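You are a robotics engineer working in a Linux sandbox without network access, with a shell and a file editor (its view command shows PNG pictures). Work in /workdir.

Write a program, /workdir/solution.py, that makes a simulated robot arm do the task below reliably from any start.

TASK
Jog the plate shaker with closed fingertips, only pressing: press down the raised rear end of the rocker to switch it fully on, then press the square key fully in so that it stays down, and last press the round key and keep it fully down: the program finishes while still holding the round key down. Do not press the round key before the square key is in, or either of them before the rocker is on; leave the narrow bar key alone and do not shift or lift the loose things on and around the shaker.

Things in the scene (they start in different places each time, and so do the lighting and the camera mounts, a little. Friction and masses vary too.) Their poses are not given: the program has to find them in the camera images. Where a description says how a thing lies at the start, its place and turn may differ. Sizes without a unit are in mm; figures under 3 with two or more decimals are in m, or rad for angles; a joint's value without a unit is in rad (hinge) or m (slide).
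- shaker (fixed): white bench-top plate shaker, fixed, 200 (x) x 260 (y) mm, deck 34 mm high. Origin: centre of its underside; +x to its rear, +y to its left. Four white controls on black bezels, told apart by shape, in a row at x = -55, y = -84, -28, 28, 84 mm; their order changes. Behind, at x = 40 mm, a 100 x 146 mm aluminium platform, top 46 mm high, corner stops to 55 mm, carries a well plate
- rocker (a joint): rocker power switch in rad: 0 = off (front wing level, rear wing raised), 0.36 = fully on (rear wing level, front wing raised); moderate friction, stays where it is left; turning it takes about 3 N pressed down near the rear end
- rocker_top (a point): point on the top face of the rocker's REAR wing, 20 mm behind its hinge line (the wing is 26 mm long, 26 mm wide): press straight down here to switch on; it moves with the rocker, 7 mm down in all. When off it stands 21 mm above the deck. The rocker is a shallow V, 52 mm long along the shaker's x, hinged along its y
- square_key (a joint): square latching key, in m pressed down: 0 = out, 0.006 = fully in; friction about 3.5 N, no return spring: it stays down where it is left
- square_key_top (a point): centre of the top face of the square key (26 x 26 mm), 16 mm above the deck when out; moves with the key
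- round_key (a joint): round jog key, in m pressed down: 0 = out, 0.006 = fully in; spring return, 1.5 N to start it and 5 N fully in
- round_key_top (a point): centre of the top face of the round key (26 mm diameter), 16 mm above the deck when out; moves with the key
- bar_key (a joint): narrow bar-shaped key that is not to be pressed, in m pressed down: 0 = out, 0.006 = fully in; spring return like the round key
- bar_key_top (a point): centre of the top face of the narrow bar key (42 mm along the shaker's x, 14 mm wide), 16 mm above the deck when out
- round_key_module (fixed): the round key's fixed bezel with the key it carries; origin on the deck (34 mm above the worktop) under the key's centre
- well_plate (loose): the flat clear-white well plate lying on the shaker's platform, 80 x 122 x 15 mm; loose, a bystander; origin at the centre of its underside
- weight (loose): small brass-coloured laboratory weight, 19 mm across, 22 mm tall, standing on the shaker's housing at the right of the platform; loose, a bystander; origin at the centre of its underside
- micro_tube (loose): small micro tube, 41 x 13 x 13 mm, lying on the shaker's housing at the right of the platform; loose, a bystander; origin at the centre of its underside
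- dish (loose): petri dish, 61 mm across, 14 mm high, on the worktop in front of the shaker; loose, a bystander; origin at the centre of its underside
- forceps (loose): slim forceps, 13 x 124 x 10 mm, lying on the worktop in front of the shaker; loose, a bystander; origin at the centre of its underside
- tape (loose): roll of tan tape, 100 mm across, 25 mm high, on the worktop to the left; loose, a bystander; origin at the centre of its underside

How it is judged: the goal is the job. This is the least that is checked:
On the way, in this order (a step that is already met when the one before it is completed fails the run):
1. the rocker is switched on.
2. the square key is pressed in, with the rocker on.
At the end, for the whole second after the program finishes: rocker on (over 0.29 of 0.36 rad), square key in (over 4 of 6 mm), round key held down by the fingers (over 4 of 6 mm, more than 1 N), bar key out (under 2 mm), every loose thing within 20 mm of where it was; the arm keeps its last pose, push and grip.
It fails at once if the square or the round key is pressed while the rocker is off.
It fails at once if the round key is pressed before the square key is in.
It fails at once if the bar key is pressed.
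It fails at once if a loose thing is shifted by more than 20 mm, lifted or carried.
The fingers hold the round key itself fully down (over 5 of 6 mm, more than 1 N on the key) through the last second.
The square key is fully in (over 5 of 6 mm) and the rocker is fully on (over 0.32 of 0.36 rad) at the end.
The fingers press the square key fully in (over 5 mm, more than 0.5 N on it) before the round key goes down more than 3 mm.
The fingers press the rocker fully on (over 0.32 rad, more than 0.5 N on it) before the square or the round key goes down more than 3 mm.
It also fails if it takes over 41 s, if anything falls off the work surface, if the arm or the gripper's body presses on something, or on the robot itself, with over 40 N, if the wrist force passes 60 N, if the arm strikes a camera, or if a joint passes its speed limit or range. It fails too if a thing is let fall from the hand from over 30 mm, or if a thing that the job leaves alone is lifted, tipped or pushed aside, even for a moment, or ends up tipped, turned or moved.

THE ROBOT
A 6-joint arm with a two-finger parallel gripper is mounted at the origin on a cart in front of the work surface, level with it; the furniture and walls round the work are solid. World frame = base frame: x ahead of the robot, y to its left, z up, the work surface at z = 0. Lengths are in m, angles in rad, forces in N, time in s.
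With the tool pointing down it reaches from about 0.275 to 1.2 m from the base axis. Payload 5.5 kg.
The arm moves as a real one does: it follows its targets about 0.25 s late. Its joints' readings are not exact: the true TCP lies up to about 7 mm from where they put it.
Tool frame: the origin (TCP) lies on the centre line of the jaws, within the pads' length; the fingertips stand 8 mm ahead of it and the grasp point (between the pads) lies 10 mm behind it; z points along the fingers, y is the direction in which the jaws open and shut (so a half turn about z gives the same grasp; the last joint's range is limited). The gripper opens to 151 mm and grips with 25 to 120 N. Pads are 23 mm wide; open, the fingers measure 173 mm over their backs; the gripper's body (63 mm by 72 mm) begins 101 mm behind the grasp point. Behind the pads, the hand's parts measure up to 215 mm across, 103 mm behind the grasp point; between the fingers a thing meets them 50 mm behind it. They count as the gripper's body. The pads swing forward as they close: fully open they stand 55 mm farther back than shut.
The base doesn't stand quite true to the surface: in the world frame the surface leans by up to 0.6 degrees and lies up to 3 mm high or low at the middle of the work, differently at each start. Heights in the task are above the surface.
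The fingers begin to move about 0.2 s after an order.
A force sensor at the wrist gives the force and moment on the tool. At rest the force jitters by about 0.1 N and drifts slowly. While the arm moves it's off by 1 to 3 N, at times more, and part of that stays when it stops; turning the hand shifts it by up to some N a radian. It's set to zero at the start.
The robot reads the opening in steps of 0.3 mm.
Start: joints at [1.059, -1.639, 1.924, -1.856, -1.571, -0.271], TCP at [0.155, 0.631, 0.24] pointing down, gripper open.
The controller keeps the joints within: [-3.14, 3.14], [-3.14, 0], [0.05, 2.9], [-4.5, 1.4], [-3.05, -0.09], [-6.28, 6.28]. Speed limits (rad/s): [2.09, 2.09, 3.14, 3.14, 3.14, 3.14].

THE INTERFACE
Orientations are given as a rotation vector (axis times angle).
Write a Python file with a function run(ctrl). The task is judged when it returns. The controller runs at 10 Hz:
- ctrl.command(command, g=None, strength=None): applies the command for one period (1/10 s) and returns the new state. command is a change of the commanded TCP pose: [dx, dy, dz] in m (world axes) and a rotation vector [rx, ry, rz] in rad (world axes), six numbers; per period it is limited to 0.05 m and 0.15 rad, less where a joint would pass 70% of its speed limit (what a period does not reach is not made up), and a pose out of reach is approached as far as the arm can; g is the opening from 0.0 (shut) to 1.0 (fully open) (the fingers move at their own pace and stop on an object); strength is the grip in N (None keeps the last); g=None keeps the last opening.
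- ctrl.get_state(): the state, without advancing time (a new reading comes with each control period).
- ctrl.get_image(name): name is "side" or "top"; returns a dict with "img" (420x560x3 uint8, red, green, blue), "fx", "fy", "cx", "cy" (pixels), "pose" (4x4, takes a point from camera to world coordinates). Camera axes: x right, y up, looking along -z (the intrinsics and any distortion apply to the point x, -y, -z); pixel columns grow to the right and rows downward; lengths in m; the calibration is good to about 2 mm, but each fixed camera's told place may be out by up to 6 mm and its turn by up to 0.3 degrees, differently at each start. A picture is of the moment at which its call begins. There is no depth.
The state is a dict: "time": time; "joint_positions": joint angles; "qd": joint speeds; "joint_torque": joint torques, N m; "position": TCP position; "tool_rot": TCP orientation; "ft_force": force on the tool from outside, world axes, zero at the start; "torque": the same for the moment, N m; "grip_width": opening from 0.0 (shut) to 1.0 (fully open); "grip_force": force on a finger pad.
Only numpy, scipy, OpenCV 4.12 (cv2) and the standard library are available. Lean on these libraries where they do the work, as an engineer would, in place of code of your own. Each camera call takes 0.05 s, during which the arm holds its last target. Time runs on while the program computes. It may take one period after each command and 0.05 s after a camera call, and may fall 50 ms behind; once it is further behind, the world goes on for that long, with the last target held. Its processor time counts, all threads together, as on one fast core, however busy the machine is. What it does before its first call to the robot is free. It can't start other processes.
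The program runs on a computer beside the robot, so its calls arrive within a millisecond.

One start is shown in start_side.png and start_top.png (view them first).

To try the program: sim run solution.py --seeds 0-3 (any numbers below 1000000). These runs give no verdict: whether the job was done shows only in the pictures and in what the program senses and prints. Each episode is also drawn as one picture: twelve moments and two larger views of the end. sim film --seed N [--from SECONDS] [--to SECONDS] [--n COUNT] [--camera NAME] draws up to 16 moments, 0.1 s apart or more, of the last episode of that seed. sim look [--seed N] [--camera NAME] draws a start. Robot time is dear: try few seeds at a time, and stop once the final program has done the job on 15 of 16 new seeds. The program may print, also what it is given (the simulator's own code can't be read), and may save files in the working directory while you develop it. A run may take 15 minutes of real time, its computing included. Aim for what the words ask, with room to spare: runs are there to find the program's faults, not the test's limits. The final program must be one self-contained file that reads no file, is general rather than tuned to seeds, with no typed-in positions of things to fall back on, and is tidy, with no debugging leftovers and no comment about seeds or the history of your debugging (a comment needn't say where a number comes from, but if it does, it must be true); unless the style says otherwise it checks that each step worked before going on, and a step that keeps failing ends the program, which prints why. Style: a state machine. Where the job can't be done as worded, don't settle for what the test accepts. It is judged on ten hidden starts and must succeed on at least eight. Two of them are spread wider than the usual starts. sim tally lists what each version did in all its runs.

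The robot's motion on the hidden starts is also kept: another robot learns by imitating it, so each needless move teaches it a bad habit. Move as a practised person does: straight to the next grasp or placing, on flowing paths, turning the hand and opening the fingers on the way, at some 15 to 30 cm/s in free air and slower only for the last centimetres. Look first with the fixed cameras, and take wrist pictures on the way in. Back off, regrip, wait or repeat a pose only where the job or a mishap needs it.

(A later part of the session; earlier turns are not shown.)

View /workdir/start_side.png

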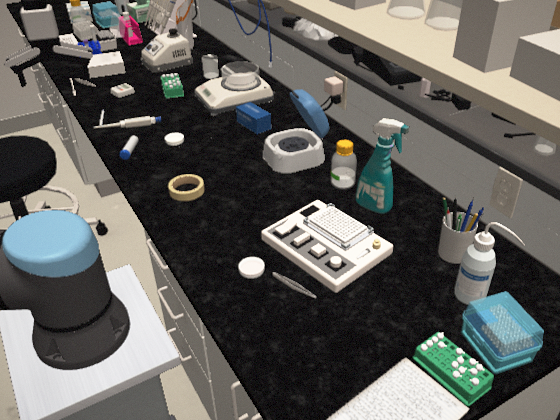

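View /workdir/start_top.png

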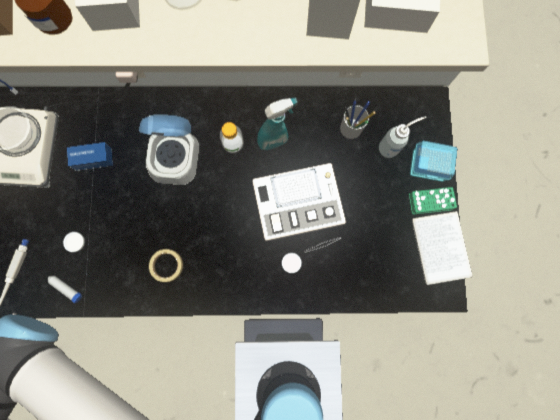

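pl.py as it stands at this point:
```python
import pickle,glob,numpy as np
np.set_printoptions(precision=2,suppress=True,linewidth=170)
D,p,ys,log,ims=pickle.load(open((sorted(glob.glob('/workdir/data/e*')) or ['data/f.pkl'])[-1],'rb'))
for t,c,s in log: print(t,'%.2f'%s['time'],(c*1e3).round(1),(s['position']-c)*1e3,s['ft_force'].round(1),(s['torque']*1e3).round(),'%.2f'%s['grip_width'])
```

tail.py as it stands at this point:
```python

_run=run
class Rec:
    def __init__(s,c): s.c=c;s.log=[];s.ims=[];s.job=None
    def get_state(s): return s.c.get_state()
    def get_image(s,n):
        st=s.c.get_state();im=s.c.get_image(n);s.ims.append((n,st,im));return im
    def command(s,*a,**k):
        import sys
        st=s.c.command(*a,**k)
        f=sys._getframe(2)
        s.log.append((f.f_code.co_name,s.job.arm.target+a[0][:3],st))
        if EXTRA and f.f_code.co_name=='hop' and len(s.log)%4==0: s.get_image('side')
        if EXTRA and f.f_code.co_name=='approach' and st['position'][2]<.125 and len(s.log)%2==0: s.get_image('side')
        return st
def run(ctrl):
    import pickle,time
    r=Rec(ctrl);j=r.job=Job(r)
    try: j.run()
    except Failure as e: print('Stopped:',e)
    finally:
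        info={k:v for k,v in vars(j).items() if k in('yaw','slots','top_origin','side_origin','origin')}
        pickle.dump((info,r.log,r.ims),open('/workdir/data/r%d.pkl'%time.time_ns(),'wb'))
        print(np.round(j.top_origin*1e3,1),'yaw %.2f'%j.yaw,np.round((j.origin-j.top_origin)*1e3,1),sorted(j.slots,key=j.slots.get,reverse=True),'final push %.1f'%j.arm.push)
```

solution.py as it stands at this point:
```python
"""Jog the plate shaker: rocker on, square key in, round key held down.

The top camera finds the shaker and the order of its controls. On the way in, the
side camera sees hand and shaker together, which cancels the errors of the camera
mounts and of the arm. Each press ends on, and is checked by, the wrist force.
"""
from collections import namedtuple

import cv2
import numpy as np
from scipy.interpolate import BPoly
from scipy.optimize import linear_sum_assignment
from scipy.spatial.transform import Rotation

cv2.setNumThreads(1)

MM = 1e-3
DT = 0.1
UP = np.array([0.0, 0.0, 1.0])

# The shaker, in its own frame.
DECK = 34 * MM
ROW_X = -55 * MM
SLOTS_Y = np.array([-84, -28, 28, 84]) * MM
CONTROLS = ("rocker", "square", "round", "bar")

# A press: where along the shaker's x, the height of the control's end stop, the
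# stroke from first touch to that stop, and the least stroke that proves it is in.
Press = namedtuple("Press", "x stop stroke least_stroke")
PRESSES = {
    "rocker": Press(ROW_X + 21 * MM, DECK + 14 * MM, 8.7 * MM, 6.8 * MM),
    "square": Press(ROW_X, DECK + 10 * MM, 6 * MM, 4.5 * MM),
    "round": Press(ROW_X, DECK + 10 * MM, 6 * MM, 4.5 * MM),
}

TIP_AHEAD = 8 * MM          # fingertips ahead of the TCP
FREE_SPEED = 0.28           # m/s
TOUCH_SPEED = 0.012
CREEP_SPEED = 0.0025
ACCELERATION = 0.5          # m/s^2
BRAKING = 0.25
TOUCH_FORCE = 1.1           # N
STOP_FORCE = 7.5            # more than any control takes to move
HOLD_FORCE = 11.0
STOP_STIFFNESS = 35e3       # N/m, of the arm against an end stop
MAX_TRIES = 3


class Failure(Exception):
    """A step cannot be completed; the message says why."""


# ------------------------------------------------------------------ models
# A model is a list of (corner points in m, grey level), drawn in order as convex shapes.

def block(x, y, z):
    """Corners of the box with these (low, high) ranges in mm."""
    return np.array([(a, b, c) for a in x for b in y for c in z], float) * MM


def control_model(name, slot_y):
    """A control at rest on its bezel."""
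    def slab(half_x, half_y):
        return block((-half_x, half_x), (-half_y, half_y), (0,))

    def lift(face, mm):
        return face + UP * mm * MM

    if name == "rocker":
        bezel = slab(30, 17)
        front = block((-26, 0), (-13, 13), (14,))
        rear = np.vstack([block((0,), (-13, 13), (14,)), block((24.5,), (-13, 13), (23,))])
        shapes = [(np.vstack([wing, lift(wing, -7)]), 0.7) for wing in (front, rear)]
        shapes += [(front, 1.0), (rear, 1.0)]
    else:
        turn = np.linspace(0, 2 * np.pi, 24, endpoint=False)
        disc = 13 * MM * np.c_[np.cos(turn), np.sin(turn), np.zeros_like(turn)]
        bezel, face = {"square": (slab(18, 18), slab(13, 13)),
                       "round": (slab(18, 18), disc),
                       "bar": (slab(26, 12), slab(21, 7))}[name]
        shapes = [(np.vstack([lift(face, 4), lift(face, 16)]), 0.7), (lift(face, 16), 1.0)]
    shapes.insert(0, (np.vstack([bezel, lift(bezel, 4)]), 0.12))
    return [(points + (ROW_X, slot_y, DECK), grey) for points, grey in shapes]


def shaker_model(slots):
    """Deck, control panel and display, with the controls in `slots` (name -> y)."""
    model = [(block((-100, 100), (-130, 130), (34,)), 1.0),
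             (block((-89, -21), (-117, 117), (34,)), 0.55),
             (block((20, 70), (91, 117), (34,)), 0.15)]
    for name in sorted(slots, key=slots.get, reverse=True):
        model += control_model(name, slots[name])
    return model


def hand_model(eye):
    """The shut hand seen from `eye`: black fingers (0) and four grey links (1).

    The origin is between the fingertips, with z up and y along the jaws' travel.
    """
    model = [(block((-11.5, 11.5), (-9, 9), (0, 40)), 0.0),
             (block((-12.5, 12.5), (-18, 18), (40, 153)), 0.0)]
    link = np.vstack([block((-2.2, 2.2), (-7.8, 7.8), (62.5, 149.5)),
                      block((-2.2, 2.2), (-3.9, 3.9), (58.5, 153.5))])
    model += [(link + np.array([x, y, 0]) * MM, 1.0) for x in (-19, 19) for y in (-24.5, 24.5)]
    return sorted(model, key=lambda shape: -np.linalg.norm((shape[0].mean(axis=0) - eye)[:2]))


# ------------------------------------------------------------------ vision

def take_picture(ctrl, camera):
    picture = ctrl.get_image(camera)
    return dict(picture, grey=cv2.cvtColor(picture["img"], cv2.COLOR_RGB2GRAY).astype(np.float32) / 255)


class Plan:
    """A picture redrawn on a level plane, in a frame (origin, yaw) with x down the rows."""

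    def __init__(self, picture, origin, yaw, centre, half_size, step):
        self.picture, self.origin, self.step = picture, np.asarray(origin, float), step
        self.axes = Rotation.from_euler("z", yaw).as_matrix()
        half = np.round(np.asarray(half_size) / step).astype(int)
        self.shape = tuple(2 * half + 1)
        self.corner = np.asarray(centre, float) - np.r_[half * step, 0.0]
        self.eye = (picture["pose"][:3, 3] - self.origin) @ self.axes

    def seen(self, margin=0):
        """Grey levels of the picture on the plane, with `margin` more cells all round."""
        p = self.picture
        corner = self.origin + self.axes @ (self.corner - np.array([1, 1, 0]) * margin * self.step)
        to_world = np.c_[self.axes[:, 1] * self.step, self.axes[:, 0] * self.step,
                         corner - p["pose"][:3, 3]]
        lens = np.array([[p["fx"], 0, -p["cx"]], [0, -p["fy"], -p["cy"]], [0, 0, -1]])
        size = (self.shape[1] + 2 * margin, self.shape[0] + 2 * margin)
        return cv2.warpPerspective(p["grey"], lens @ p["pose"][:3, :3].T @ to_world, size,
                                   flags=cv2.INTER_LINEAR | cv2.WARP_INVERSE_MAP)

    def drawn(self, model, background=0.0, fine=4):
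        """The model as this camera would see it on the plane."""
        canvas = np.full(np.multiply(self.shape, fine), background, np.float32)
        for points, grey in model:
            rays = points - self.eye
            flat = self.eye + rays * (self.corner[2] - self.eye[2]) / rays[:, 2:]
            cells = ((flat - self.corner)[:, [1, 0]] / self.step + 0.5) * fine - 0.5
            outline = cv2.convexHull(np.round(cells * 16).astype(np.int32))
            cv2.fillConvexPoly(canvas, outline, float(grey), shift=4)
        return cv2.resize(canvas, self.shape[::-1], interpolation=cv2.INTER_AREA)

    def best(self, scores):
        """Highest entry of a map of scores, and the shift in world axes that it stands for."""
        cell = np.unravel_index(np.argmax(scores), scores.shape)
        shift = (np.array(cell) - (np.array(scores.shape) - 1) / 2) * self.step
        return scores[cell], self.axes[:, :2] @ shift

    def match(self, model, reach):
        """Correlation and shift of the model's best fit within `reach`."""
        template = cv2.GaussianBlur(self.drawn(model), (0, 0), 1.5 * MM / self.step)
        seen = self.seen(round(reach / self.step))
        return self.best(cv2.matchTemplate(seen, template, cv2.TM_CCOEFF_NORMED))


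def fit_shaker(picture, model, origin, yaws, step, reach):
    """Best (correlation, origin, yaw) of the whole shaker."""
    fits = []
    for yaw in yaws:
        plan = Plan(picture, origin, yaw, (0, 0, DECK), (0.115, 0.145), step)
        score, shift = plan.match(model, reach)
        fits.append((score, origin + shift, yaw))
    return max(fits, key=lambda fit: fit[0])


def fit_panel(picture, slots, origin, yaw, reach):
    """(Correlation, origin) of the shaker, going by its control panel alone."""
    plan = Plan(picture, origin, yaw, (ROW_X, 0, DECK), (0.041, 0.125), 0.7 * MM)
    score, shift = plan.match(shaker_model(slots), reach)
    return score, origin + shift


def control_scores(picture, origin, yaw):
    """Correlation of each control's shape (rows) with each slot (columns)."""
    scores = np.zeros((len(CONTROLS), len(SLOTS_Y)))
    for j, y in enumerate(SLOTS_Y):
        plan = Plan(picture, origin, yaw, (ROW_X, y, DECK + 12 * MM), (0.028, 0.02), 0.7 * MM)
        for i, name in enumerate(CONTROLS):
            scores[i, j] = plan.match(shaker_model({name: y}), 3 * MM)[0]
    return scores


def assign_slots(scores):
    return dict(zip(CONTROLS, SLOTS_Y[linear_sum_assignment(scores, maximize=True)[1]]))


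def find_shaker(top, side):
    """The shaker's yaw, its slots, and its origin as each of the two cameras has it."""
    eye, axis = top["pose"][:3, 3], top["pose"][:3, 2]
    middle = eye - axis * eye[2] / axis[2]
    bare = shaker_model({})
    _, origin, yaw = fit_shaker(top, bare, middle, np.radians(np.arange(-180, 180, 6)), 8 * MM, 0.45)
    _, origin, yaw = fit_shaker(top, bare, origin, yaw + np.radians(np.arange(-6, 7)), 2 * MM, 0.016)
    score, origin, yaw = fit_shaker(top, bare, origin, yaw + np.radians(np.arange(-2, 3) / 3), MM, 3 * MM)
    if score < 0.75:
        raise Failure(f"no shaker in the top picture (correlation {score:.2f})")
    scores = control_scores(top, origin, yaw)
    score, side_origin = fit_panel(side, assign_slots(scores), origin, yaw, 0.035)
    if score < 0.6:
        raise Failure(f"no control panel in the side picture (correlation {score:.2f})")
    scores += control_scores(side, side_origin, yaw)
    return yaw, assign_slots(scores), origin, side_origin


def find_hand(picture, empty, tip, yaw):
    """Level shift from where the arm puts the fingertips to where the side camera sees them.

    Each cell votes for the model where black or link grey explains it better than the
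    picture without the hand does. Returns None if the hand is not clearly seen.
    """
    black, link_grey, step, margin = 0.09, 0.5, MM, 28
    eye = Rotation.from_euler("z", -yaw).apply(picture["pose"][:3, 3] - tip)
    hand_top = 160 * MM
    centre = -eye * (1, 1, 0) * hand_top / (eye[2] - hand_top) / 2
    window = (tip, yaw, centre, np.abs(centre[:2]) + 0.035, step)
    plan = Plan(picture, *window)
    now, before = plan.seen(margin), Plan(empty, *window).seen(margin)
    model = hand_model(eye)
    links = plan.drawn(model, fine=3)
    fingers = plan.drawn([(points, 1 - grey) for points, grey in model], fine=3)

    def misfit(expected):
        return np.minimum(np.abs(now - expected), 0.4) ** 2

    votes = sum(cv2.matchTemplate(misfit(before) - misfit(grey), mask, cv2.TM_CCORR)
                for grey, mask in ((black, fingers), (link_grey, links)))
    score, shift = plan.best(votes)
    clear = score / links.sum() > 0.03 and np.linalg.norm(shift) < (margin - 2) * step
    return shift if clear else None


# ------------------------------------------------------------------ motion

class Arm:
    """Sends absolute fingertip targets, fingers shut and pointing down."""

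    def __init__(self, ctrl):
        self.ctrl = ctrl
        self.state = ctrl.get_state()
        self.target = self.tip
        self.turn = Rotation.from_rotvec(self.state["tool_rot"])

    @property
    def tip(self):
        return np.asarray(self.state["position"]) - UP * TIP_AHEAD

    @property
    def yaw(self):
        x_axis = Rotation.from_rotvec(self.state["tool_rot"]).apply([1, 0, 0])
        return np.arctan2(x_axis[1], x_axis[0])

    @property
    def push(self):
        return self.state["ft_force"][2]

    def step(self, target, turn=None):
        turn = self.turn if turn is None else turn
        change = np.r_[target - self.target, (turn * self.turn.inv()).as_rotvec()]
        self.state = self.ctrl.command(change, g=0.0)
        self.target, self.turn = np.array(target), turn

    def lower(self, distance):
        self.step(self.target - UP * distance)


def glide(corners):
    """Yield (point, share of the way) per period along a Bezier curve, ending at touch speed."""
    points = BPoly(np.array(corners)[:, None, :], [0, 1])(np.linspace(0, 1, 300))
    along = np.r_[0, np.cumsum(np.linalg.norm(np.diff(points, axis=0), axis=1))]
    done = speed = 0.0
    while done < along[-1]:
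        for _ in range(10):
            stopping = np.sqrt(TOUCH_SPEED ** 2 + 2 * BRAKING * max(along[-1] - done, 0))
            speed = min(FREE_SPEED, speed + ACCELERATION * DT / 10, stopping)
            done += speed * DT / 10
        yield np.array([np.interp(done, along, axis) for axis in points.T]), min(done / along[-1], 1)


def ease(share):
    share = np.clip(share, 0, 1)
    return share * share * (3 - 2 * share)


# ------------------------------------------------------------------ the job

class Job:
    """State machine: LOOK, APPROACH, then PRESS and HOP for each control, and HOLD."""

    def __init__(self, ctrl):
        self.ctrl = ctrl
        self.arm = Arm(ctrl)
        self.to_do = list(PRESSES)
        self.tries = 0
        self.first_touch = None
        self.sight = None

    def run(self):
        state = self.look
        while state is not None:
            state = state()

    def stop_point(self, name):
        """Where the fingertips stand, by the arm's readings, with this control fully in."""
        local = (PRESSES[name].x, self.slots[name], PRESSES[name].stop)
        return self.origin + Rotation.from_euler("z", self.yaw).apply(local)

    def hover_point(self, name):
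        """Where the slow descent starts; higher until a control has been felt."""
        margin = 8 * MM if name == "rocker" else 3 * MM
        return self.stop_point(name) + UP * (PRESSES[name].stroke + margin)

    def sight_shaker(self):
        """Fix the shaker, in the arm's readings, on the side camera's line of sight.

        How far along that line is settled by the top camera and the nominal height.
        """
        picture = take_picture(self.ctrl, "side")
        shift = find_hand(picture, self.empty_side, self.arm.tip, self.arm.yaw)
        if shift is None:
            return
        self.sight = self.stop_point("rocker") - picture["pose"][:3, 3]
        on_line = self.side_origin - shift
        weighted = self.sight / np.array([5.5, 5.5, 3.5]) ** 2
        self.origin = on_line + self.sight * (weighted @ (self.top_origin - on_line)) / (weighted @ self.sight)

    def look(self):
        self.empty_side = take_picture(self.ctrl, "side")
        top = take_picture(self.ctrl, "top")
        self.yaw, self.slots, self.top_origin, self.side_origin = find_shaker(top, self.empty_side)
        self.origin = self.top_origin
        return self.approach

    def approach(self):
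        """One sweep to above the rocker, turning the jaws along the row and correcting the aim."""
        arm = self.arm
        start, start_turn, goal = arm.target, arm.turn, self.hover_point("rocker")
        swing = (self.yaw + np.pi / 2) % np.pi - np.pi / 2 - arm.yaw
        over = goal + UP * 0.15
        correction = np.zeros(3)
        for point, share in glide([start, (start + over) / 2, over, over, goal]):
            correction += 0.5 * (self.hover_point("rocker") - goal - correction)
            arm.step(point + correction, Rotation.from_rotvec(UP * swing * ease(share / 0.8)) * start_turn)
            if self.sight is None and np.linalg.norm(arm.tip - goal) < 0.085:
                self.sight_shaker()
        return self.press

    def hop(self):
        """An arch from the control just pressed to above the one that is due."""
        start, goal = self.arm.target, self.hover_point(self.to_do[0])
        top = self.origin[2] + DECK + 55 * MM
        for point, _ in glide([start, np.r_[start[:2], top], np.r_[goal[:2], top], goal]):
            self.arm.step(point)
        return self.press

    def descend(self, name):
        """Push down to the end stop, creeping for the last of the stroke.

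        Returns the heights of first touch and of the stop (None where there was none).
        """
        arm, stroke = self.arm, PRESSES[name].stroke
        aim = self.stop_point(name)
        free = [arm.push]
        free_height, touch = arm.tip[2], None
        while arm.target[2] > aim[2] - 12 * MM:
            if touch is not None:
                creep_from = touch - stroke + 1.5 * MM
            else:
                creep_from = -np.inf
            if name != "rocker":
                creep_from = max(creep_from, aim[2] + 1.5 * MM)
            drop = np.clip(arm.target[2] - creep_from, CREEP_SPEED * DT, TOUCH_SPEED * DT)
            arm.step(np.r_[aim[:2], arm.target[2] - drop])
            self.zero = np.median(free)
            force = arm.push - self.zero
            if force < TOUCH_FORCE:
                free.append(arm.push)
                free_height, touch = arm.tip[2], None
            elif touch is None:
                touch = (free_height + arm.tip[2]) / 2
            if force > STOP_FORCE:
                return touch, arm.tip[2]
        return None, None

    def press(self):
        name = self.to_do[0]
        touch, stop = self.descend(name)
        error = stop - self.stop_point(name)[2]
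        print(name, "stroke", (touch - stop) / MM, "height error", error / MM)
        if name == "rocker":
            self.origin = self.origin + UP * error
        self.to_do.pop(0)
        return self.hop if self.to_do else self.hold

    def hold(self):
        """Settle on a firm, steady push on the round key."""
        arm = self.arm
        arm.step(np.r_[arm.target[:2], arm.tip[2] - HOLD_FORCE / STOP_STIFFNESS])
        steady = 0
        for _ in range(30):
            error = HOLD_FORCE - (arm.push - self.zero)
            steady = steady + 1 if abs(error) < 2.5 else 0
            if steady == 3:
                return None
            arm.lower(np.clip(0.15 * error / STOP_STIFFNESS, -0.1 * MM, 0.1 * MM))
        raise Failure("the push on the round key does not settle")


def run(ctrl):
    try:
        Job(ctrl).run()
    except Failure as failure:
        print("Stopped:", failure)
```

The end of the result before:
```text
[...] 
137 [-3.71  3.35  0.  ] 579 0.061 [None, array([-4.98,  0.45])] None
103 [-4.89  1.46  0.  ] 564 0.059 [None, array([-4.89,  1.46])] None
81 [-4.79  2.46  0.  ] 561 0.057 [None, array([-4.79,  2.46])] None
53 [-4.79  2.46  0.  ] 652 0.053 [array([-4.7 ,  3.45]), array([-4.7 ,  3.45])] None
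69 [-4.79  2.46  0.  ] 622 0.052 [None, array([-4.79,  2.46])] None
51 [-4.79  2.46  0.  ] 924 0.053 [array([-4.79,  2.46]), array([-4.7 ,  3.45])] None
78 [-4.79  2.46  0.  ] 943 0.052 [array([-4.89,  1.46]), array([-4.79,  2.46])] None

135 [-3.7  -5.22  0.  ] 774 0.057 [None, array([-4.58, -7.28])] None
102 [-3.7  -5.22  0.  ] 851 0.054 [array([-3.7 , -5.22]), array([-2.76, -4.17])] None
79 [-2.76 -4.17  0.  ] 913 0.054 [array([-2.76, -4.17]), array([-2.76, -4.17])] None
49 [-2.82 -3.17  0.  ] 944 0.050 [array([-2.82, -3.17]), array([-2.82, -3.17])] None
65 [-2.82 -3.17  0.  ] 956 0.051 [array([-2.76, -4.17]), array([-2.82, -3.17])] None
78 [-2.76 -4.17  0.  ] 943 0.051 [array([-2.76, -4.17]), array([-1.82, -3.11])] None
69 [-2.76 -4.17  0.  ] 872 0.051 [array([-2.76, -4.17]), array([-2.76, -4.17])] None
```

```bash
cd /workdir; python3 - <<'E'
s=open('solution.py').read()
s=s.replace("score / links.sum() > 0.03","score / links.sum() > 0.012")
s=s.replace('''# A press: where along the shaker's x, the height of the control's end stop, the
# stroke from first touch to that stop, and the least stroke that proves it is in.
Press = namedtuple("Press", "x stop stroke least_stroke")
PRESSES = {
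    "rocker": Press(ROW_X + 21 * MM, DECK + 14 * MM, 8.7 * MM, 6.8 * MM),
    "square": Press(ROW_X, DECK + 10 * MM, 6 * MM, 4.5 * MM),
    "round": Press(ROW_X, DECK + 10 * MM, 6 * MM, 4.5 * MM),
}
''','''# The presses, in order: where along the shaker's x, the height of the end stop, the
# stroke from first touch to that stop, and the least felt stroke that passes the check.
# The flat fingertips meet the rocker at its rear edge, hence its longer stroke.
Press = namedtuple("Press", "x stop stroke least_stroke")
PRESSES = {
    "rocker": Press(ROW_X + 21 * MM, DECK + 14 * MM, 8.7 * MM, 6.8 * MM),
    "square": Press(ROW_X, DECK + 10 * MM, 6 * MM, 4.5 * MM),
    "round": Press(ROW_X, DECK + 10 * MM, 6 * MM, 4.5 * MM),
}
''')
s=s.replace("HOLD_FORCE = 11.0\n","HOLD_FORCE = 11.0\nKNOCK_FORCE = 20.0\n")
s=s.replace("A picture redrawn on a level plane, in a frame (origin, yaw) with x down the rows.","A window of a picture, redrawn on a level plane of the frame (origin, yaw); x runs down the rows.")
s=s.replace('''    def lower(self, distance):
        self.step(self.target - UP * distance)
''','''    def follow(self, corners):
        for point, _ in glide(corners):
            self.step(point)

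    def check_clear(self):
        if np.linalg.norm(self.state["ft_force"]) > KNOCK_FORCE:
            raise Failure("the hand met something in free air")
''')
a=s.index('class Job:')
s=s[:a]+'''class Job:
    """State machine; each state returns the next one.

    look -> approach -> press -> hop -> press -> hop -> press -> hold,
    with press -> retry -> press where a check fails.
    """

    def __init__(self, ctrl):
        self.ctrl = ctrl
        self.arm = Arm(ctrl)
        self.to_do = list(PRESSES)
        self.tries = 0
        self.first_touch = -np.inf      # highest touch on the control that is due
        self.zero = 0.0                 # wrist force just before that touch
        self.empty_side = self.yaw = self.slots = self.top_origin = self.side_origin = None
        self.sight = None               # (point, direction) of a line through the shaker's origin
        self.felt_height = None         # height of that origin, once the rocker is on

    def run(self):
        state = self.look
        while state is not None:
            state = state()

    # Where things are, in terms of the arm's own readings.

    @property
    def origin(self):
        """The shaker's origin: on the line of sight, at the felt height or else nearest the top view's."""
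        if self.sight is None:
            return np.r_[self.top_origin[:2], self.felt_height or 0.0]
        point, direction = self.sight
        if self.felt_height is None:
            return point + direction * (direction @ (self.top_origin - point))
        return point + direction * (self.felt_height - point[2]) / direction[2]

    @property
    def height_doubt(self):
        return 10 * MM if self.felt_height is None else 3.5 * MM

    def stop_point(self):
        """Where the fingertips stand with the control that is due fully in."""
        name = self.to_do[0]
        local = (PRESSES[name].x, self.slots[name], PRESSES[name].stop)
        return self.origin + Rotation.from_euler("z", self.yaw).apply(local)

    def hover_point(self):
        return self.stop_point() + UP * (PRESSES[self.to_do[0]].stroke + self.height_doubt)

    def sight_hand(self):
        """Compare hand and shaker in a side picture; if the hand is not seen the aim stays."""
        picture = take_picture(self.ctrl, "side")
        shift = find_hand(picture, self.empty_side, self.arm.tip, self.arm.yaw)
        if shift is not None:
            ray = self.stop_point() - picture["pose"][:3, 3]
            self.sight = self.side_origin - shift, ray / np.linalg.norm(ray)

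    def descend(self):
        """Push down to the end stop, creeping for the last of the stroke.

        Returns the heights of first touch and of the stop, or None if no stop was felt.
        """
        arm, aim, stroke = self.arm, self.stop_point(), PRESSES[self.to_do[0]].stroke
        free_pushes, free_height, touch = [arm.push], arm.tip[2], None
        while arm.tip[2] > aim[2] - self.height_doubt:
            creep_from = -np.inf if self.felt_height is None else aim[2] + 2 * MM
            if touch is not None:
                creep_from = max(creep_from, max(touch, self.first_touch) - stroke + 1.5 * MM)
            drop = np.clip(arm.target[2] - creep_from, CREEP_SPEED * DT, TOUCH_SPEED * DT)
            arm.step(np.r_[aim[:2], arm.target[2] - drop])
            self.zero = np.median(free_pushes)
            force = arm.push - self.zero
            if force < TOUCH_FORCE:
                free_pushes.append(arm.push)
                free_height, touch = arm.tip[2], None
            elif touch is None:
                touch = (free_height + arm.tip[2]) / 2
            if force > STOP_FORCE:
                return touch, arm.tip[2]
        return None

    # The states.

    def look(self):
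        self.empty_side = take_picture(self.ctrl, "side")
        for tries_left in reversed(range(MAX_TRIES)):
            try:
                found = find_shaker(take_picture(self.ctrl, "top"), self.empty_side)
            except Failure:
                if not tries_left:
                    raise
                self.empty_side = take_picture(self.ctrl, "side")
            else:
                self.yaw, self.slots, self.top_origin, self.side_origin = found
                return self.approach

    def approach(self):
        """One sweep to above the rocker, turning the jaws along the row and correcting the aim."""
        arm = self.arm
        start, start_turn, goal = arm.target, arm.turn, self.hover_point()
        swing = (self.yaw - arm.yaw + 0.85 * np.pi) % np.pi - 0.85 * np.pi
        over = goal + UP * 0.15
        correction = np.zeros(3)
        for point, share in glide([start, (start + over) / 2, over, over, goal]):
            correction += 0.5 * (self.hover_point() - goal - correction)
            arm.step(point + correction, Rotation.from_rotvec(UP * swing * ease(share / 0.8)) * start_turn)
            arm.check_clear()
            if self.sight is None and np.linalg.norm(arm.tip - goal) < 0.075:
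                self.sight_hand()
        if arm.state["grip_width"] > 0.03:
            raise Failure("the fingers did not shut")
        if self.sight is None:
            print("The side camera did not see the hand; aiming by the top camera alone.")
        return self.press

    def press(self):
        """Press the control that is due; check its stroke and the height of its stop."""
        name = self.to_do[0]
        felt = self.descend()
        if felt is None:
            return self.missed("no end stop was felt")
        touch, stop = felt
        self.first_touch = max(self.first_touch, touch)
        if stop - self.stop_point()[2] > self.height_doubt:
            return self.missed("it stopped too high")
        if self.first_touch - stop < PRESSES[name].least_stroke:
            return self.missed(f"it gave only {(self.first_touch - stop) / MM:.1f} mm")
        if self.felt_height is None:
            self.felt_height = stop - PRESSES[name].stop
        self.to_do.pop(0)
        self.tries, self.first_touch = 0, -np.inf
        return self.hop if self.to_do else self.hold

    def missed(self, why):
        self.tries += 1
        message = f"pressing the {self.to_do[0]} control failed: {why}"
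        if self.tries == MAX_TRIES:
            raise Failure(message)
        print("Trying again;", message)
        return self.retry

    def retry(self):
        """Lift clear, take aim afresh and come back down."""
        arm = self.arm
        arm.follow([arm.target, np.r_[arm.target[:2], self.hover_point()[2] + 15 * MM]])
        self.sight_hand()
        arm.follow([arm.target, self.hover_point() + UP * 10 * MM, self.hover_point()])
        return self.press

    def hop(self):
        """An arch from the control just pressed, over the others, to above the one that is due."""
        start, goal = self.arm.target, self.hover_point()
        height = self.origin[2] + DECK + 55 * MM
        for point, share in glide([start, np.r_[start[:2], height], np.r_[goal[:2], height], goal]):
            self.arm.step(point)
            if share > 0.3:
                self.arm.check_clear()
        return self.press

    def hold(self):
        """Settle on a firm, steady push on the round key."""
        arm = self.arm
        arm.step(np.r_[arm.target[:2], arm.tip[2] - HOLD_FORCE / STOP_STIFFNESS])
        steady = 0
        for _ in range(30):
            error = HOLD_FORCE - (arm.push - self.zero)
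            steady = steady + 1 if abs(error) < 2.5 else 0
            if steady == 3:
                return None
            arm.step(arm.target - UP * np.clip(0.15 * error / STOP_STIFFNESS, -0.1 * MM, 0.1 * MM))
        raise Failure("the push on the round key does not settle")


def run(ctrl):
    job = Job(ctrl)
    try:
        job.run()
    except Failure as failure:
        print("Stopped:", failure)
        if job.arm.push > TOUCH_FORCE:
            job.arm.follow([job.arm.target, job.arm.target + UP * 25 * MM])
'''
s=s.replace('''        swing = (self.yaw - arm.yaw + 0.85 * np.pi) % np.pi - 0.85 * np.pi
''','''        base_swing = np.arctan2(goal[1], goal[0]) - np.arctan2(start[1], start[0])
        wrist_swing = (self.yaw - arm.yaw - base_swing + np.pi / 2) % np.pi - np.pi / 2
        swing = base_swing + wrist_swing
''')
open('solution.py','w').write(s)
t=open('tail.py').read()
t=t.replace("    try: j.run()","""    od=j.descend
    def d():
        a=j.stop_point();f=od()
        if f: print(j.to_do[0],'stroke %.1f  height err %.1f'%((f[0]-f[1])*1e3,(f[1]-a[2])*1e3),end='; ')
        j.aims=getattr(j,'aims',[])+[a]
        if f and j.to_do[0]=='rocker': j.a0=a
        return f
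    j.descend=d
    try: j.run()""").replace("'origin')}","'aims')}").replace("        print(np.round(j.top","        j.to_do=['rocker'];print('rocker aim off (shaker axes)',np.round(Rotation.from_euler('z',-j.yaw).apply(j.a0-j.stop_point())*1e3,1))\n        print(np.round(j.top")
t=t.replace("        return st\n","        return st\n")
open('tail.py','w').write(t)
E
mkdir -p old; mv data/r* old; (cat solution.py tail.py; echo EXTRA=0) > dev.py; sim run dev.py --seeds 20-23
cat > pl.py <<'E'
import pickle,glob,numpy as np,sys
np.set_printoptions(precision=1,suppress=True,linewidth=170)
info,log,ims=pickle.load(open(sorted(glob.glob('/workdir/data/r*'))[-1],'rb'))
pp=None
for t,c,s in log:
    p=s['position']-[0,0,.008]
    print(t,'%.2f'%s['time'],p*1e3,(c-p)*1e3,'v %.0f'%(0 if pp is None else np.linalg.norm(p-pp)*1e4),s['ft_force']);pp=p
E
python3 pl.py
```

```text
seed 20: ran (14.96 s, 0.21 s of it while the program computed)
  peaks (forces smoothed over 0.04 s; joint_speed as a share of its limit): {'wrist_N': 16.99, 'joint_speed': 0.35}
  printed:
    rocker stroke 8.6  height err -2.2; square stroke 6.3  height err -0.4; round stroke 5.7  height err 0.1; rocker aim off (shaker axes) [-0.8 -2.3  2.2]
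    [488.8 -99.8   0. ] yaw -0.18 [5.3 7.5 5.1] ['square', 'rocker', 'round', 'bar'] final push 10.7
seed 21: ran (14.33 s, 0.18 s of it while the program computed)
  peaks (forces smoothed over 0.04 s; joint_speed as a share of its limit): {'wrist_N': 15.14, 'joint_speed': 0.29}
  printed:
    rocker stroke 8.1  height err 4.4; square stroke 6.3  height err -0.3; round stroke 6.7  height err 0.4; rocker aim off (shaker axes) [ 1.4  5.  -4.4]
    [ 638.4 -133.7    0. ] yaw -0.42 [-1.2 -3.8  6.2] ['square', 'rocker', 'round', 'bar'] final push 10.5
seed 22: ran (15.45 s, 0.2 s of it while the program computed)
  peaks (forces smoothed over 0.04 s; joint_speed as a share of its limit): {'wrist_N': 16.66, 'joint_speed': 0.31}
  printed:
    rocker stroke 8.1  height err -0.3; square stroke 6.5  height err -0.6; round stroke 5.1  height err -0.4; rocker aim off (shaker axes) [-0.4 -0.1  0.3]
    [585.8 -69.3   0. ] yaw 0.59 [3.6 2.  3.6] ['square', 'round', 'bar', 'rocker'] final push 10.5
seed 23: ran (14.28 s, 0.33 s of it while the program computed)
  peaks (forces smoothed over 0.04 s; joint_speed as a share of its limit): {'wrist_N': 14.88, 'joint_speed': 0.32}
  printed:
    rocker stroke 8.0  height err 0.8; square stroke 5.9  height err 0.1; round stroke 6.2  height err -0.4; rocker aim off (shaker axes) [ 0.5  0.8 -0.8]
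    [532.6 -43.6   0. ] yaw 0.03 [2.7 3.6 7.2] ['round', 'rocker', 'square', 'bar'] final push 10.0
seed 20 drawn, picture: /workdir/pics/film_23_20.png
seed 21 drawn, picture: /workdir/pics/film_23_21.png
seed 22 drawn, picture: /workdir/pics/film_23_22.png
seed 23 drawn, picture: /workdir/pics/film_23_23.png
4 run
approach 0.40 [155.1 631.2 232. ] [ 1.3 -2.3 -0. ] v 0 [-0.1  0.1 -0.1]
approach 0.50 [155.6 630.2 232. ] [ 4.6 -8.1 -0.2] v 11 [0.4 0.  0.6]
approach 0.60 [157.3 627.2 231.9] [  9.2 -16.2  -0.3] v 35 [-0.2  1.4  0.3]
approach 0.70 [161.  621.  231.9] [ 14.3 -25.4  -0.6] v 72 [-0.5  0.4 -0.8]
approach 0.80 [166.7 611.  231.6] [ 19.8 -35.2  -0.7] v 115 [-1.4  1.4 -1.1]
approach 0.90 [175.  597.1 231.5] [ 25.  -44.9  -1.1] v 162 [-2.   0.7 -0.4]
approach 1.00 [185.6 579.2 231.4] [ 28.3 -51.3  -1.4] v 208 [ 0.2  1.1 -1.5]
approach 1.10 [197.9 558.3 231.1] [ 29.8 -54.8  -1.6] v 242 [0.6 0.4 0.3]
approach 1.20 [211.  535.7 230.8] [ 30.5 -56.5  -1.7] v 262 [ 1.   0.1 -1.4]
approach 1.30 [224.6 512.2 230.4] [ 30.7 -57.3  -1.8] v 272 [ 0.8  1.3 -0.1]
approach 1.40 [238.4 488.2 229.9] [ 30.8 -57.7  -1.8] v 276 [ 0.2  2.1 -0.6]
approach 1.50 [252.2 464.1 229.4] [ 30.8 -57.9  -1.8] v 278 [ 0.4 -0.7 -0.5]
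approach 1.60 [266.1 439.9 228.9] [ 30.8 -58.   -1.8] v 279 [ 0.5  0.3 -0.8]
approach 1.70 [279.9 415.6 228.3] [ 30.8 -58.1  -1.8] v 279 [0.4 2.2 1.4]
approach 1.80 [293.8 391.3 227.7] [ 30.8 -58.2  -1.7] v 279 [-1.   2.9 -0.5]
approach 1.90 [307.6 367.1 227.2] [ 30.8 -58.3  -1.8] v 279 [-0.3  1.9  0.7]
approach 2.00 [321.4 342.8 226.5] [ 30.9 -58.3  -1.7] v 279 [-0.9 -0.1 -0.5]
approach 2.10 [335.2 318.6 225.9] [ 30.9 -58.5  -1.6] v 279 [-0.2  0.3 -1.5]
approach 2.20 [349.  294.4 225.2] [ 31.  -58.6  -1.7] v 279 [-0.2 -0.2 -0.1]
approach 2.30 [362.8 270.2 224.6] [ 31.  -58.7  -1.7] v 279 [-0.1  0.2  0.2]
approach 2.40 [376.6 246.  223.9] [ 31.  -58.8  -1.8] v 279 [ 0.7 -0.1  1. ]
approach 2.50 [390.4 221.8 223.2] [ 31.1 -58.9  -1.9] v 279 [-0.6 -1.   1.2]
approach 2.60 [404.2 197.6 222.3] [ 31.1 -59.   -2.1] v 279 [-2.1  0.8  0.1]
approach 2.70 [418.  173.4 221.5] [ 31.2 -59.1  -2.3] v 279 [ 0.2 -0.1 -1.8]
approach 2.80 [431.7 149.1 220.6] [ 31.3 -59.2  -2.7] v 279 [-0.4  1.2 -0.2]
approach 2.90 [445.5 124.9 219.6] [ 31.3 -59.3  -3.1] v 279 [ 0.7  1.  -0.2]
approach 3.00 [459.3 100.6 218.5] [ 31.3 -59.3  -3.6] v 279 [-1.8  0.4 -0.4]
approach 3.10 [473.1  76.3 217.2] [ 31.4 -59.3  -4.2] v 279 [-0.3 -0.4 -0.4]
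approach 3.20 [486.8  52.  215.7] [ 31.4 -59.2  -5.1] v 280 [-1.2  1.6 -0.3]
approach 3.30 [500.6  27.7 213.8] [ 31.4 -59.1  -6.3] v 280 [ 1.1  1.4 -1.5]
approach 3.40 [514.3   3.5 211.5] [ 31.4 -59.   -7.9] v 280 [ 0.4  1.1 -1.6]
approach 3.50 [528.  -20.8 208.5] [ 31.3 -58.6 -10.3] v 280 [ 0.4 -1.  -0.7]
approach 3.60 [541.7 -44.9 204.7] [ 30.9 -57.9 -14. ] v 280 [-0.7 -1.6  1.5]
approach 3.70 [555.2 -68.8 199.5] [ 29.5 -55.2 -19.5] v 279 [ 0.3  0.2 -1.4]
approach 3.80 [568.1 -91.7 192.1] [ 25.9 -48.6 -26.9] v 274 [-0.2 -1.2 -0.3]
approach 3.90 [ 579.7 -112.4  181.8] [ 20.  -38.  -34.7] v 259 [-0.5  1.4  0.8]
approach 4.00 [ 589.  -129.2  168.2] [ 13.4 -26.  -39.3] v 235 [ 1.4 -0.9  1.9]
approach 4.10 [ 595.5 -141.2  152.2] [  8.  -15.8 -39.8] v 210 [ 1.  -2.1  1.2]
approach 4.20 [ 599.6 -149.   135.7] [  4.3  -8.8 -37.3] v 187 [-0.3 -0.8  0.5]
approach 4.35 [ 602.5 -154.7  113.8] [  3.2  -2.5 -24.9] v 228 [ 0.6 -1.4 -0.1]
approach 4.45 [ 603.9 -156.2  103. ] [  2.6  -0.6 -22.1] v 110 [-0.9  0.9 -0.7]
approach 4.55 [ 605.1 -156.6   93.5] [  1.8   0.  -18.6] v 96 [ 0.2  0.6 -0.2]
approach 4.65 [ 606.  -156.7   85.4] [  1.2   0.2 -14.1] v 81 [-0.   0.6  0.1]
approach 4.75 [ 606.5 -156.6   79.1] [ 0.8  0.2 -8.6] v 63 [-0.5  0.6  0.1]
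descend 4.85 [ 606.8 -156.5   74.9] [ 0.6  0.1 -5.6] v 42 [-0.1  0.7  0.3]
descend 4.95 [ 607.1 -156.4   72.3] [ 0.3  0.1 -4.2] v 27 [-0.1  0.5  0. ]
descend 5.05 [ 607.2 -156.4   70.4] [ 0.1  0.1 -3.5] v 19 [0.1 0.1 0.2]
descend 5.15 [ 607.3 -156.4   68.9] [ 0.1  0.  -3.2] v 15 [-0.3  0.1 -0. ]
descend 5.25 [ 607.4 -156.4   67.5] [ 0.  0. -3.] v 13 [0.  0.4 0.2]
descend 5.35 [ 607.4 -156.4   66.3] [ 0.  0. -3.] v 13 [0.1 0.1 0.2]
descend 5.45 [ 607.4 -156.4   65. ] [-0.  -0.  -2.9] v 12 [-0.   0.2  0.5]
descend 5.55 [ 607.4 -156.4   63.8] [-0.  -0.  -2.9] v 12 [0.3 0.4 0.6]
descend 5.65 [ 607.4 -156.4   62.6] [-0.   0.  -2.9] v 12 [0.  0.1 0.7]
descend 5.75 [ 607.4 -156.4   61.4] [-0.   0.  -2.9] v 12 [ 0.2 -0.1  0.6]
descend 5.85 [ 607.4 -156.4   60.2] [-0.   0.  -2.9] v 12 [ 0.1 -0.4  0.4]
descend 5.95 [ 607.6 -156.4   59.2] [-0.2  0.  -3. ] v 11 [0.6 1.8 3.4]
descend 6.05 [ 607.7 -156.3   58. ] [-0.4 -0.1 -3.1] v 11 [1.3 2.9 3.9]
descend 6.15 [ 607.8 -156.3   56.9] [-0.4 -0.1 -3.2] v 12 [1.3 2.5 3.7]
descend 6.25 [ 607.9 -156.3   55.7] [-0.5 -0.  -3.2] v 12 [1.9 2.4 3.5]
descend 6.35 [ 607.9 -156.4   54.6] [-0.5 -0.  -2.3] v 12 [1.8 1.7 3.5]
descend 6.45 [ 607.8 -156.4   53.6] [-0.4  0.  -1.6] v 9 [1.7 1.6 3.4]
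descend 6.55 [ 607.8 -156.4   53.1] [-0.5  0.  -1.3] v 6 [1.7 1.6 2.9]
descend 6.65 [ 607.8 -156.4   52.6] [-0.5  0.  -1.1] v 4 [1.9 1.1 3.1]
descend 6.75 [ 607.8 -156.4   52.3] [-0.4  0.  -1. ] v 4 [1.9 1.4 3. ]
descend 6.85 [ 607.8 -156.4   52. ] [-0.5  0.  -1. ] v 3 [2.3 1.2 2.8]
descend 6.95 [ 607.9 -156.4   51.7] [-0.5  0.  -1. ] v 2 [2.  1.9 4.3]
descend 7.05 [ 607.9 -156.5   51.6] [-0.5  0.1 -1.1] v 2 [-0.6  2.9  9.5]
hop 7.15 [ 608.  -156.5   51.6] [-0.7  0.3  1.6] v 1 [-1.3  3.2 10.8]
hop 7.25 [ 607.4 -156.2   52.1] [-2.3  2.4  8.2] v 7 [-0.  -0.2 -0.5]
hop 7.35 [ 606.3 -155.2   54.8] [-7.5  8.8 13.6] v 31 [-0.1 -1.  -0.8]
hop 7.45 [ 603.6 -152.    60. ] [-15.4  17.9  15.2] v 67 [ 0.2 -0.9 -0.8]
hop 7.55 [ 597.9 -145.2   66.3] [-24.1  28.   13.8] v 109 [-0.9 -0.3  0.6]
hop 7.65 [ 588.7 -134.3   72.4] [-30.6  35.2  10.2] v 155 [ 0.   0.4 -0.9]
hop 7.75 [ 576.8 -120.1   77.3] [-32.7  37.5   5.5] v 191 [-0.1  1.2  1. ]
hop 7.85 [ 563.6 -104.5   80.4] [-31.9  36.3   1.3] v 207 [-0.1  0.   0.9]
hop 7.95 [550.4 -89.   81.6] [-29.4  33.3  -2.3] v 204 [-0.8  1.   1.7]
hop 8.05 [538.  -74.7  81.1] [-25.9  29.3  -5.1] v 189 [-0.7  1.3  1.9]
hop 8.15 [527.  -62.   79.3] [-21.9  24.7  -7.6] v 169 [-0.4  0.7  1.2]
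hop 8.25 [517.6 -51.2  76.4] [-17.3  19.6  -9.6] v 146 [0.2 1.3 1.6]
hop 8.35 [510.  -42.6  72.6] [-12.3  13.9 -10.9] v 121 [-0.2  0.1 -0.5]
hop 8.45 [504.5 -36.2  68.2] [ -7.4   8.3 -10.2] v 95 [-0.9  0.9 -0.4]
hop 8.55 [500.9 -32.2  64. ] [-3.9  4.3 -6.9] v 68 [-1.  -0.2 -0.1]
descend 8.65 [498.9 -30.   60.7] [-1.9  2.1 -4.9] v 44 [-0.1  0.9  0.1]
descend 8.75 [497.9 -28.9  58.5] [-0.9  1.  -3.8] v 27 [-0.9  0.5  0.1]
descend 8.85 [497.4 -28.4  56.8] [-0.4  0.5 -3.3] v 19 [-0.4 -0.1  0.9]
descend 8.95 [497.2 -28.1  55.4] [-0.2  0.2 -3.1] v 15 [0.2 0.2 0.4]
descend 9.05 [497.1 -28.   54. ] [-0.1  0.1 -3. ] v 13 [-0.2  0.1  0.3]
descend 9.15 [497.1 -28.   52.9] [-0.1  0.1 -3. ] v 12 [-1.5  0.6  4.1]
descend 9.25 [497.1 -28.   51.7] [-0.1  0.1 -2.2] v 11 [-1.1  0.5  3.7]
descend 9.35 [497.2 -28.   50.9] [-0.1  0.1 -1.5] v 9 [-0.9 -0.3  3.5]
descend 9.45 [497.1 -28.   50.2] [-0.1  0.1 -1.1] v 6 [-0.7 -0.1  3.8]
descend 9.55 [497.1 -28.   49.8] [-0.1  0.1 -0.9] v 4 [-0.8  0.1  3.5]
descend 9.65 [497.2 -28.   49.5] [-0.1  0.1 -0.9] v 3 [-1.  -0.1  3.6]
descend 9.75 [497.1 -28.   49.1] [-0.1  0.1 -0.8] v 3 [-1.3 -0.2  3.8]
descend 9.85 [497.1 -28.   48.9] [-0.1  0.1 -0.8] v 3 [-1.3 -0.   3.8]
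descend 9.95 [497.1 -28.   48.6] [-0.1  0.1 -0.8] v 3 [-1.1 -0.1  3.7]
descend 10.05 [497.2 -28.   48.4] [-0.1  0.1 -0.8] v 3 [-1.  -0.2  4. ]
descend 10.15 [497.2 -28.   48.1] [-0.1  0.1 -0.8] v 2 [-0.8 -0.1  3.6]
descend 10.25 [497.1 -28.   47.9] [-0.1  0.1 -0.8] v 3 [-0.9  0.1  3.6]
descend 10.35 [497.1 -28.   47.6] [-0.1  0.1 -0.8] v 3 [-1.2 -0.4  3.7]
descend 10.45 [497.2 -28.   47.4] [-0.1  0.1 -0.8] v 2 [-1.  -0.2  3.6]
descend 10.55 [497.1 -28.   47.1] [-0.1  0.1 -0.8] v 2 [-2.1 -0.2  6.1]
descend 10.65 [497.2 -28.1  47. ] [-0.2  0.2 -0.9] v 1 [-4.6  0.8 11.6]
hop 10.75 [497.3 -28.1  47. ] [-0.2  0.1  1.9] v 1 [-5.7  1.2 12.8]
hop 10.85 [497.  -28.   47.5] [ 0.6 -0.8  9. ] v 6 [-0.1  0.1 -0. ]
hop 10.95 [497.2 -28.3  50.7] [ 3.  -4.4 17.6] v 32 [-0.4  0.2 -0.9]
hop 11.05 [498.4 -30.   57.1] [  8.6 -12.9  22.4] v 68 [-1.1  1.  -1.2]
hop 11.15 [501.7 -34.7  65.7] [ 13.5 -20.5  16.7] v 103 [0.6 1.6 0.4]
hop 11.25 [507.1 -42.5  73.1] [ 14.8 -22.7   5.5] v 120 [0.4 0.2 1.6]
hop 11.35 [513.3 -51.6  76.5] [ 12.5 -19.6  -4.9] v 116 [-1.   0.2  2. ]
hop 11.45 [518.8 -59.9  75.5] [  8.8 -13.8 -11. ] v 100 [ 0.2 -0.8 -0.9]
hop 11.55 [522.8 -66.2  71.6] [  5.2  -8.2 -12.1] v 84 [ 0.4 -0.7 -0.8]
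hop 11.65 [525.4 -70.2  66.8] [ 2.7 -4.4 -9.7] v 67 [ 0.3 -0.8  0.3]
descend 11.75 [526.7 -72.3  62.6] [ 1.4 -2.2 -6.7] v 49 [ 0.4 -0.4 -0.3]
descend 11.85 [527.4 -73.5  59.5] [ 0.7 -1.  -4.8] v 34 [ 0.2 -0.7  0.6]
descend 11.95 [527.7 -74.   57.3] [ 0.4 -0.5 -3.8] v 23 [-0.7 -0.4  0.4]
descend 12.05 [527.9 -74.3  55.6] [ 0.1 -0.2 -3.3] v 17 [-0.9 -0.2  0.4]
descend 12.15 [528.  -74.4  54.2] [ 0.1 -0.1 -3.1] v 14 [ 0.1 -0.2  0.2]
descend 12.25 [528.1 -74.5  52.9] [-0. -0. -3.] v 13 [-1.2  0.2  1.4]
descend 12.35 [528.1 -74.5  51.7] [-0.   0.  -2.1] v 12 [-1.8  0.1  2.3]
descend 12.45 [528.1 -74.5  50.8] [-0.   0.  -1.4] v 9 [-1.7  0.2  3.3]
descend 12.55 [528.1 -74.5  50.2] [-0.   0.  -1.1] v 6 [-2.   0.3  3.5]
descend 12.65 [528.1 -74.5  49.7] [-0.   0.  -0.9] v 4 [-1.9  0.2  3.8]
descend 12.75 [528.1 -74.5  49.4] [-0.   0.  -0.8] v 3 [-2.   0.2  3.8]
descend 12.85 [528.1 -74.5  49.1] [-0.   0.  -0.8] v 3 [-2.3  0.4  4. ]
descend 12.95 [528.1 -74.5  48.8] [-0.   0.  -0.7] v 3 [-2.3  0.4  4.2]
descend 13.05 [528.1 -74.5  48.6] [-0.1  0.  -0.8] v 2 [-2.4  0.4  4.2]
descend 13.15 [528.1 -74.5  48.3] [-0.1  0.  -0.8] v 3 [-2.4  0.6  4.4]
descend 13.25 [528.1 -74.6  48.1] [-0.1  0.  -0.8] v 2 [-2.5  0.7  4.6]
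descend 13.35 [528.1 -74.5  47.8] [-0.1  0.  -0.7] v 3 [-2.8  0.8  4.8]
descend 13.45 [528.1 -74.5  47.6] [-0.   0.  -0.7] v 3 [-2.9  0.6  5. ]
descend 13.55 [528.1 -74.6  47.3] [-0.1  0.1 -0.7] v 3 [-2.8  0.8  5.1]
descend 13.65 [528.2 -74.6  47.2] [-0.1  0.1 -0.9] v 2 [-5.4  1.5 11.3]
hold 13.75 [528.2 -74.6  47.1] [-0.1  0.1 -0.2] v 1 [-7.6  2.6 15.4]
hold 13.85 [528.2 -74.6  47.1] [-0.1  0.1 -0.2] v 0 [-7.3  2.5 14.3]
hold 13.95 [528.2 -74.6  47.2] [-0.1  0.1 -0.3] v 0 [-6.5  2.2 12.6]
hold 14.05 [528.2 -74.6  47.2] [-0.1  0.1 -0.3] v 0 [-5.9  1.9 11.3]
hold 14.15 [528.2 -74.6  47.2] [-0.1  0.1 -0.3] v 0 [-5.5  1.9 10.5]
```

```bash
cd /workdir; python3 - <<'E'
s=open('solution.py').read()
def rp(a,b):
    global s
    assert s.count(a)==1,a
    s=s.replace(a,b)
rp('''"round": Press(ROW_X, DECK + 10 * MM, 6 * MM, 4.5 * MM)''','''"round": Press(ROW_X, DECK + 10 * MM, 6 * MM, 4 * MM)''')
rp("FREE_SPEED = 0.28 ","DROOP = 4.5 * MM            # the fingertips typically stand this much lower than they read\nFREE_SPEED = 0.28 ")
rp("CREEP_SPEED = 0.0025","CREEP_SPEED = 0.003")
rp("STOP_FORCE = 7.5","STOP_FORCE = 8.0")
rp('''        if self.sight is None:
            return np.r_[self.top_origin[:2], self.felt_height or 0.0]
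        point, direction = self.sight
        if self.felt_height is None:
            return point + direction * (direction @ (self.top_origin - point))
        return point + direction * (self.felt_height - point[2]) / direction[2]
''','''        felt = self.felt_height is not None
        guess = np.r_[self.top_origin[:2], self.felt_height if felt else DROOP]
        if self.sight is None:
            return guess
        point, direction = self.sight
        spread = np.array([5, 5, 0.1 if felt else 3]) * MM
        weighted = direction / spread ** 2
        return point + direction * (weighted @ (guess - point)) / (weighted @ direction)
''')
rp('''"""The shaker's origin: on the line of sight, at the felt height or else nearest the top view's."""''','''"""The shaker's origin: the point on the line of sight that best fits the top view and the height."""''')
rp('''            ray = self.stop_point() - picture["pose"][:3, 3]
            self.sight = self.side_origin - shift, ray / np.linalg.norm(ray)
''','''            self.sight = self.side_origin - shift, self.stop_point() - picture["pose"][:3, 3]
''')
rp('''        free_pushes, free_height''','''        hover_height = self.hover_point()[2]
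        free_pushes, free_height''')
rp('''            if force < TOUCH_FORCE:
''','''            if force < (STOP_FORCE if arm.tip[2] > hover_height else TOUCH_FORCE):
''')
rp("if force > STOP_FORCE:","if force >= STOP_FORCE:")
open('solution.py','w').write(s)
E
rm data/r*
# fault 1: first aim 17 mm too far forward (lands over the hinge); fault 2: aim stays wrong
(cat solution.py; cat <<'E'
_s=Job.sight_hand
def bad(self):
    _s(self)
    if self.tries==0 or ALWAYS:
        self.sight=(self.sight[0]+Rotation.from_euler('z',self.yaw).apply([-.018,0,0]),self.sight[1])
Job.sight_hand=bad
E
) > f0.py; (cat f0.py; echo ALWAYS=0) > f1.py; (cat f0.py; echo ALWAYS=1) > f2.py; sim run f1.py --seeds 30; sim run f2.py --seeds 31
```

```text
seed 30: ran (14.0 s, 0.35 s of it while the program computed)
  peaks (forces smoothed over 0.04 s; joint_speed as a share of its limit): {'wrist_N': 57.01, 'joint_speed': 0.29}
  printed:
    Trying again; pressing the rocker control failed: it gave only 2.5 mm
    Trying again; pressing the rocker control failed: it gave only 4.0 mm
    Stopped: pressing the rocker control failed: it gave only 4.0 mm
seed 30 drawn, picture: /workdir/pics/film_24_30.png
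1 run
seed 31: ran (13.17 s, 0.12 s of it while the program computed)
  peaks (forces smoothed over 0.04 s; joint_speed as a share of its limit): {'wrist_N': 40.77, 'joint_speed': 0.37}
  printed:
    Trying again; pressing the rocker control failed: it gave only 5.4 mm
    Trying again; pressing the rocker control failed: it gave only 5.3 mm
    Stopped: pressing the rocker control failed: it gave only 5.3 mm
seed 31 drawn, picture: /workdir/pics/film_25_31.png
1 run
```

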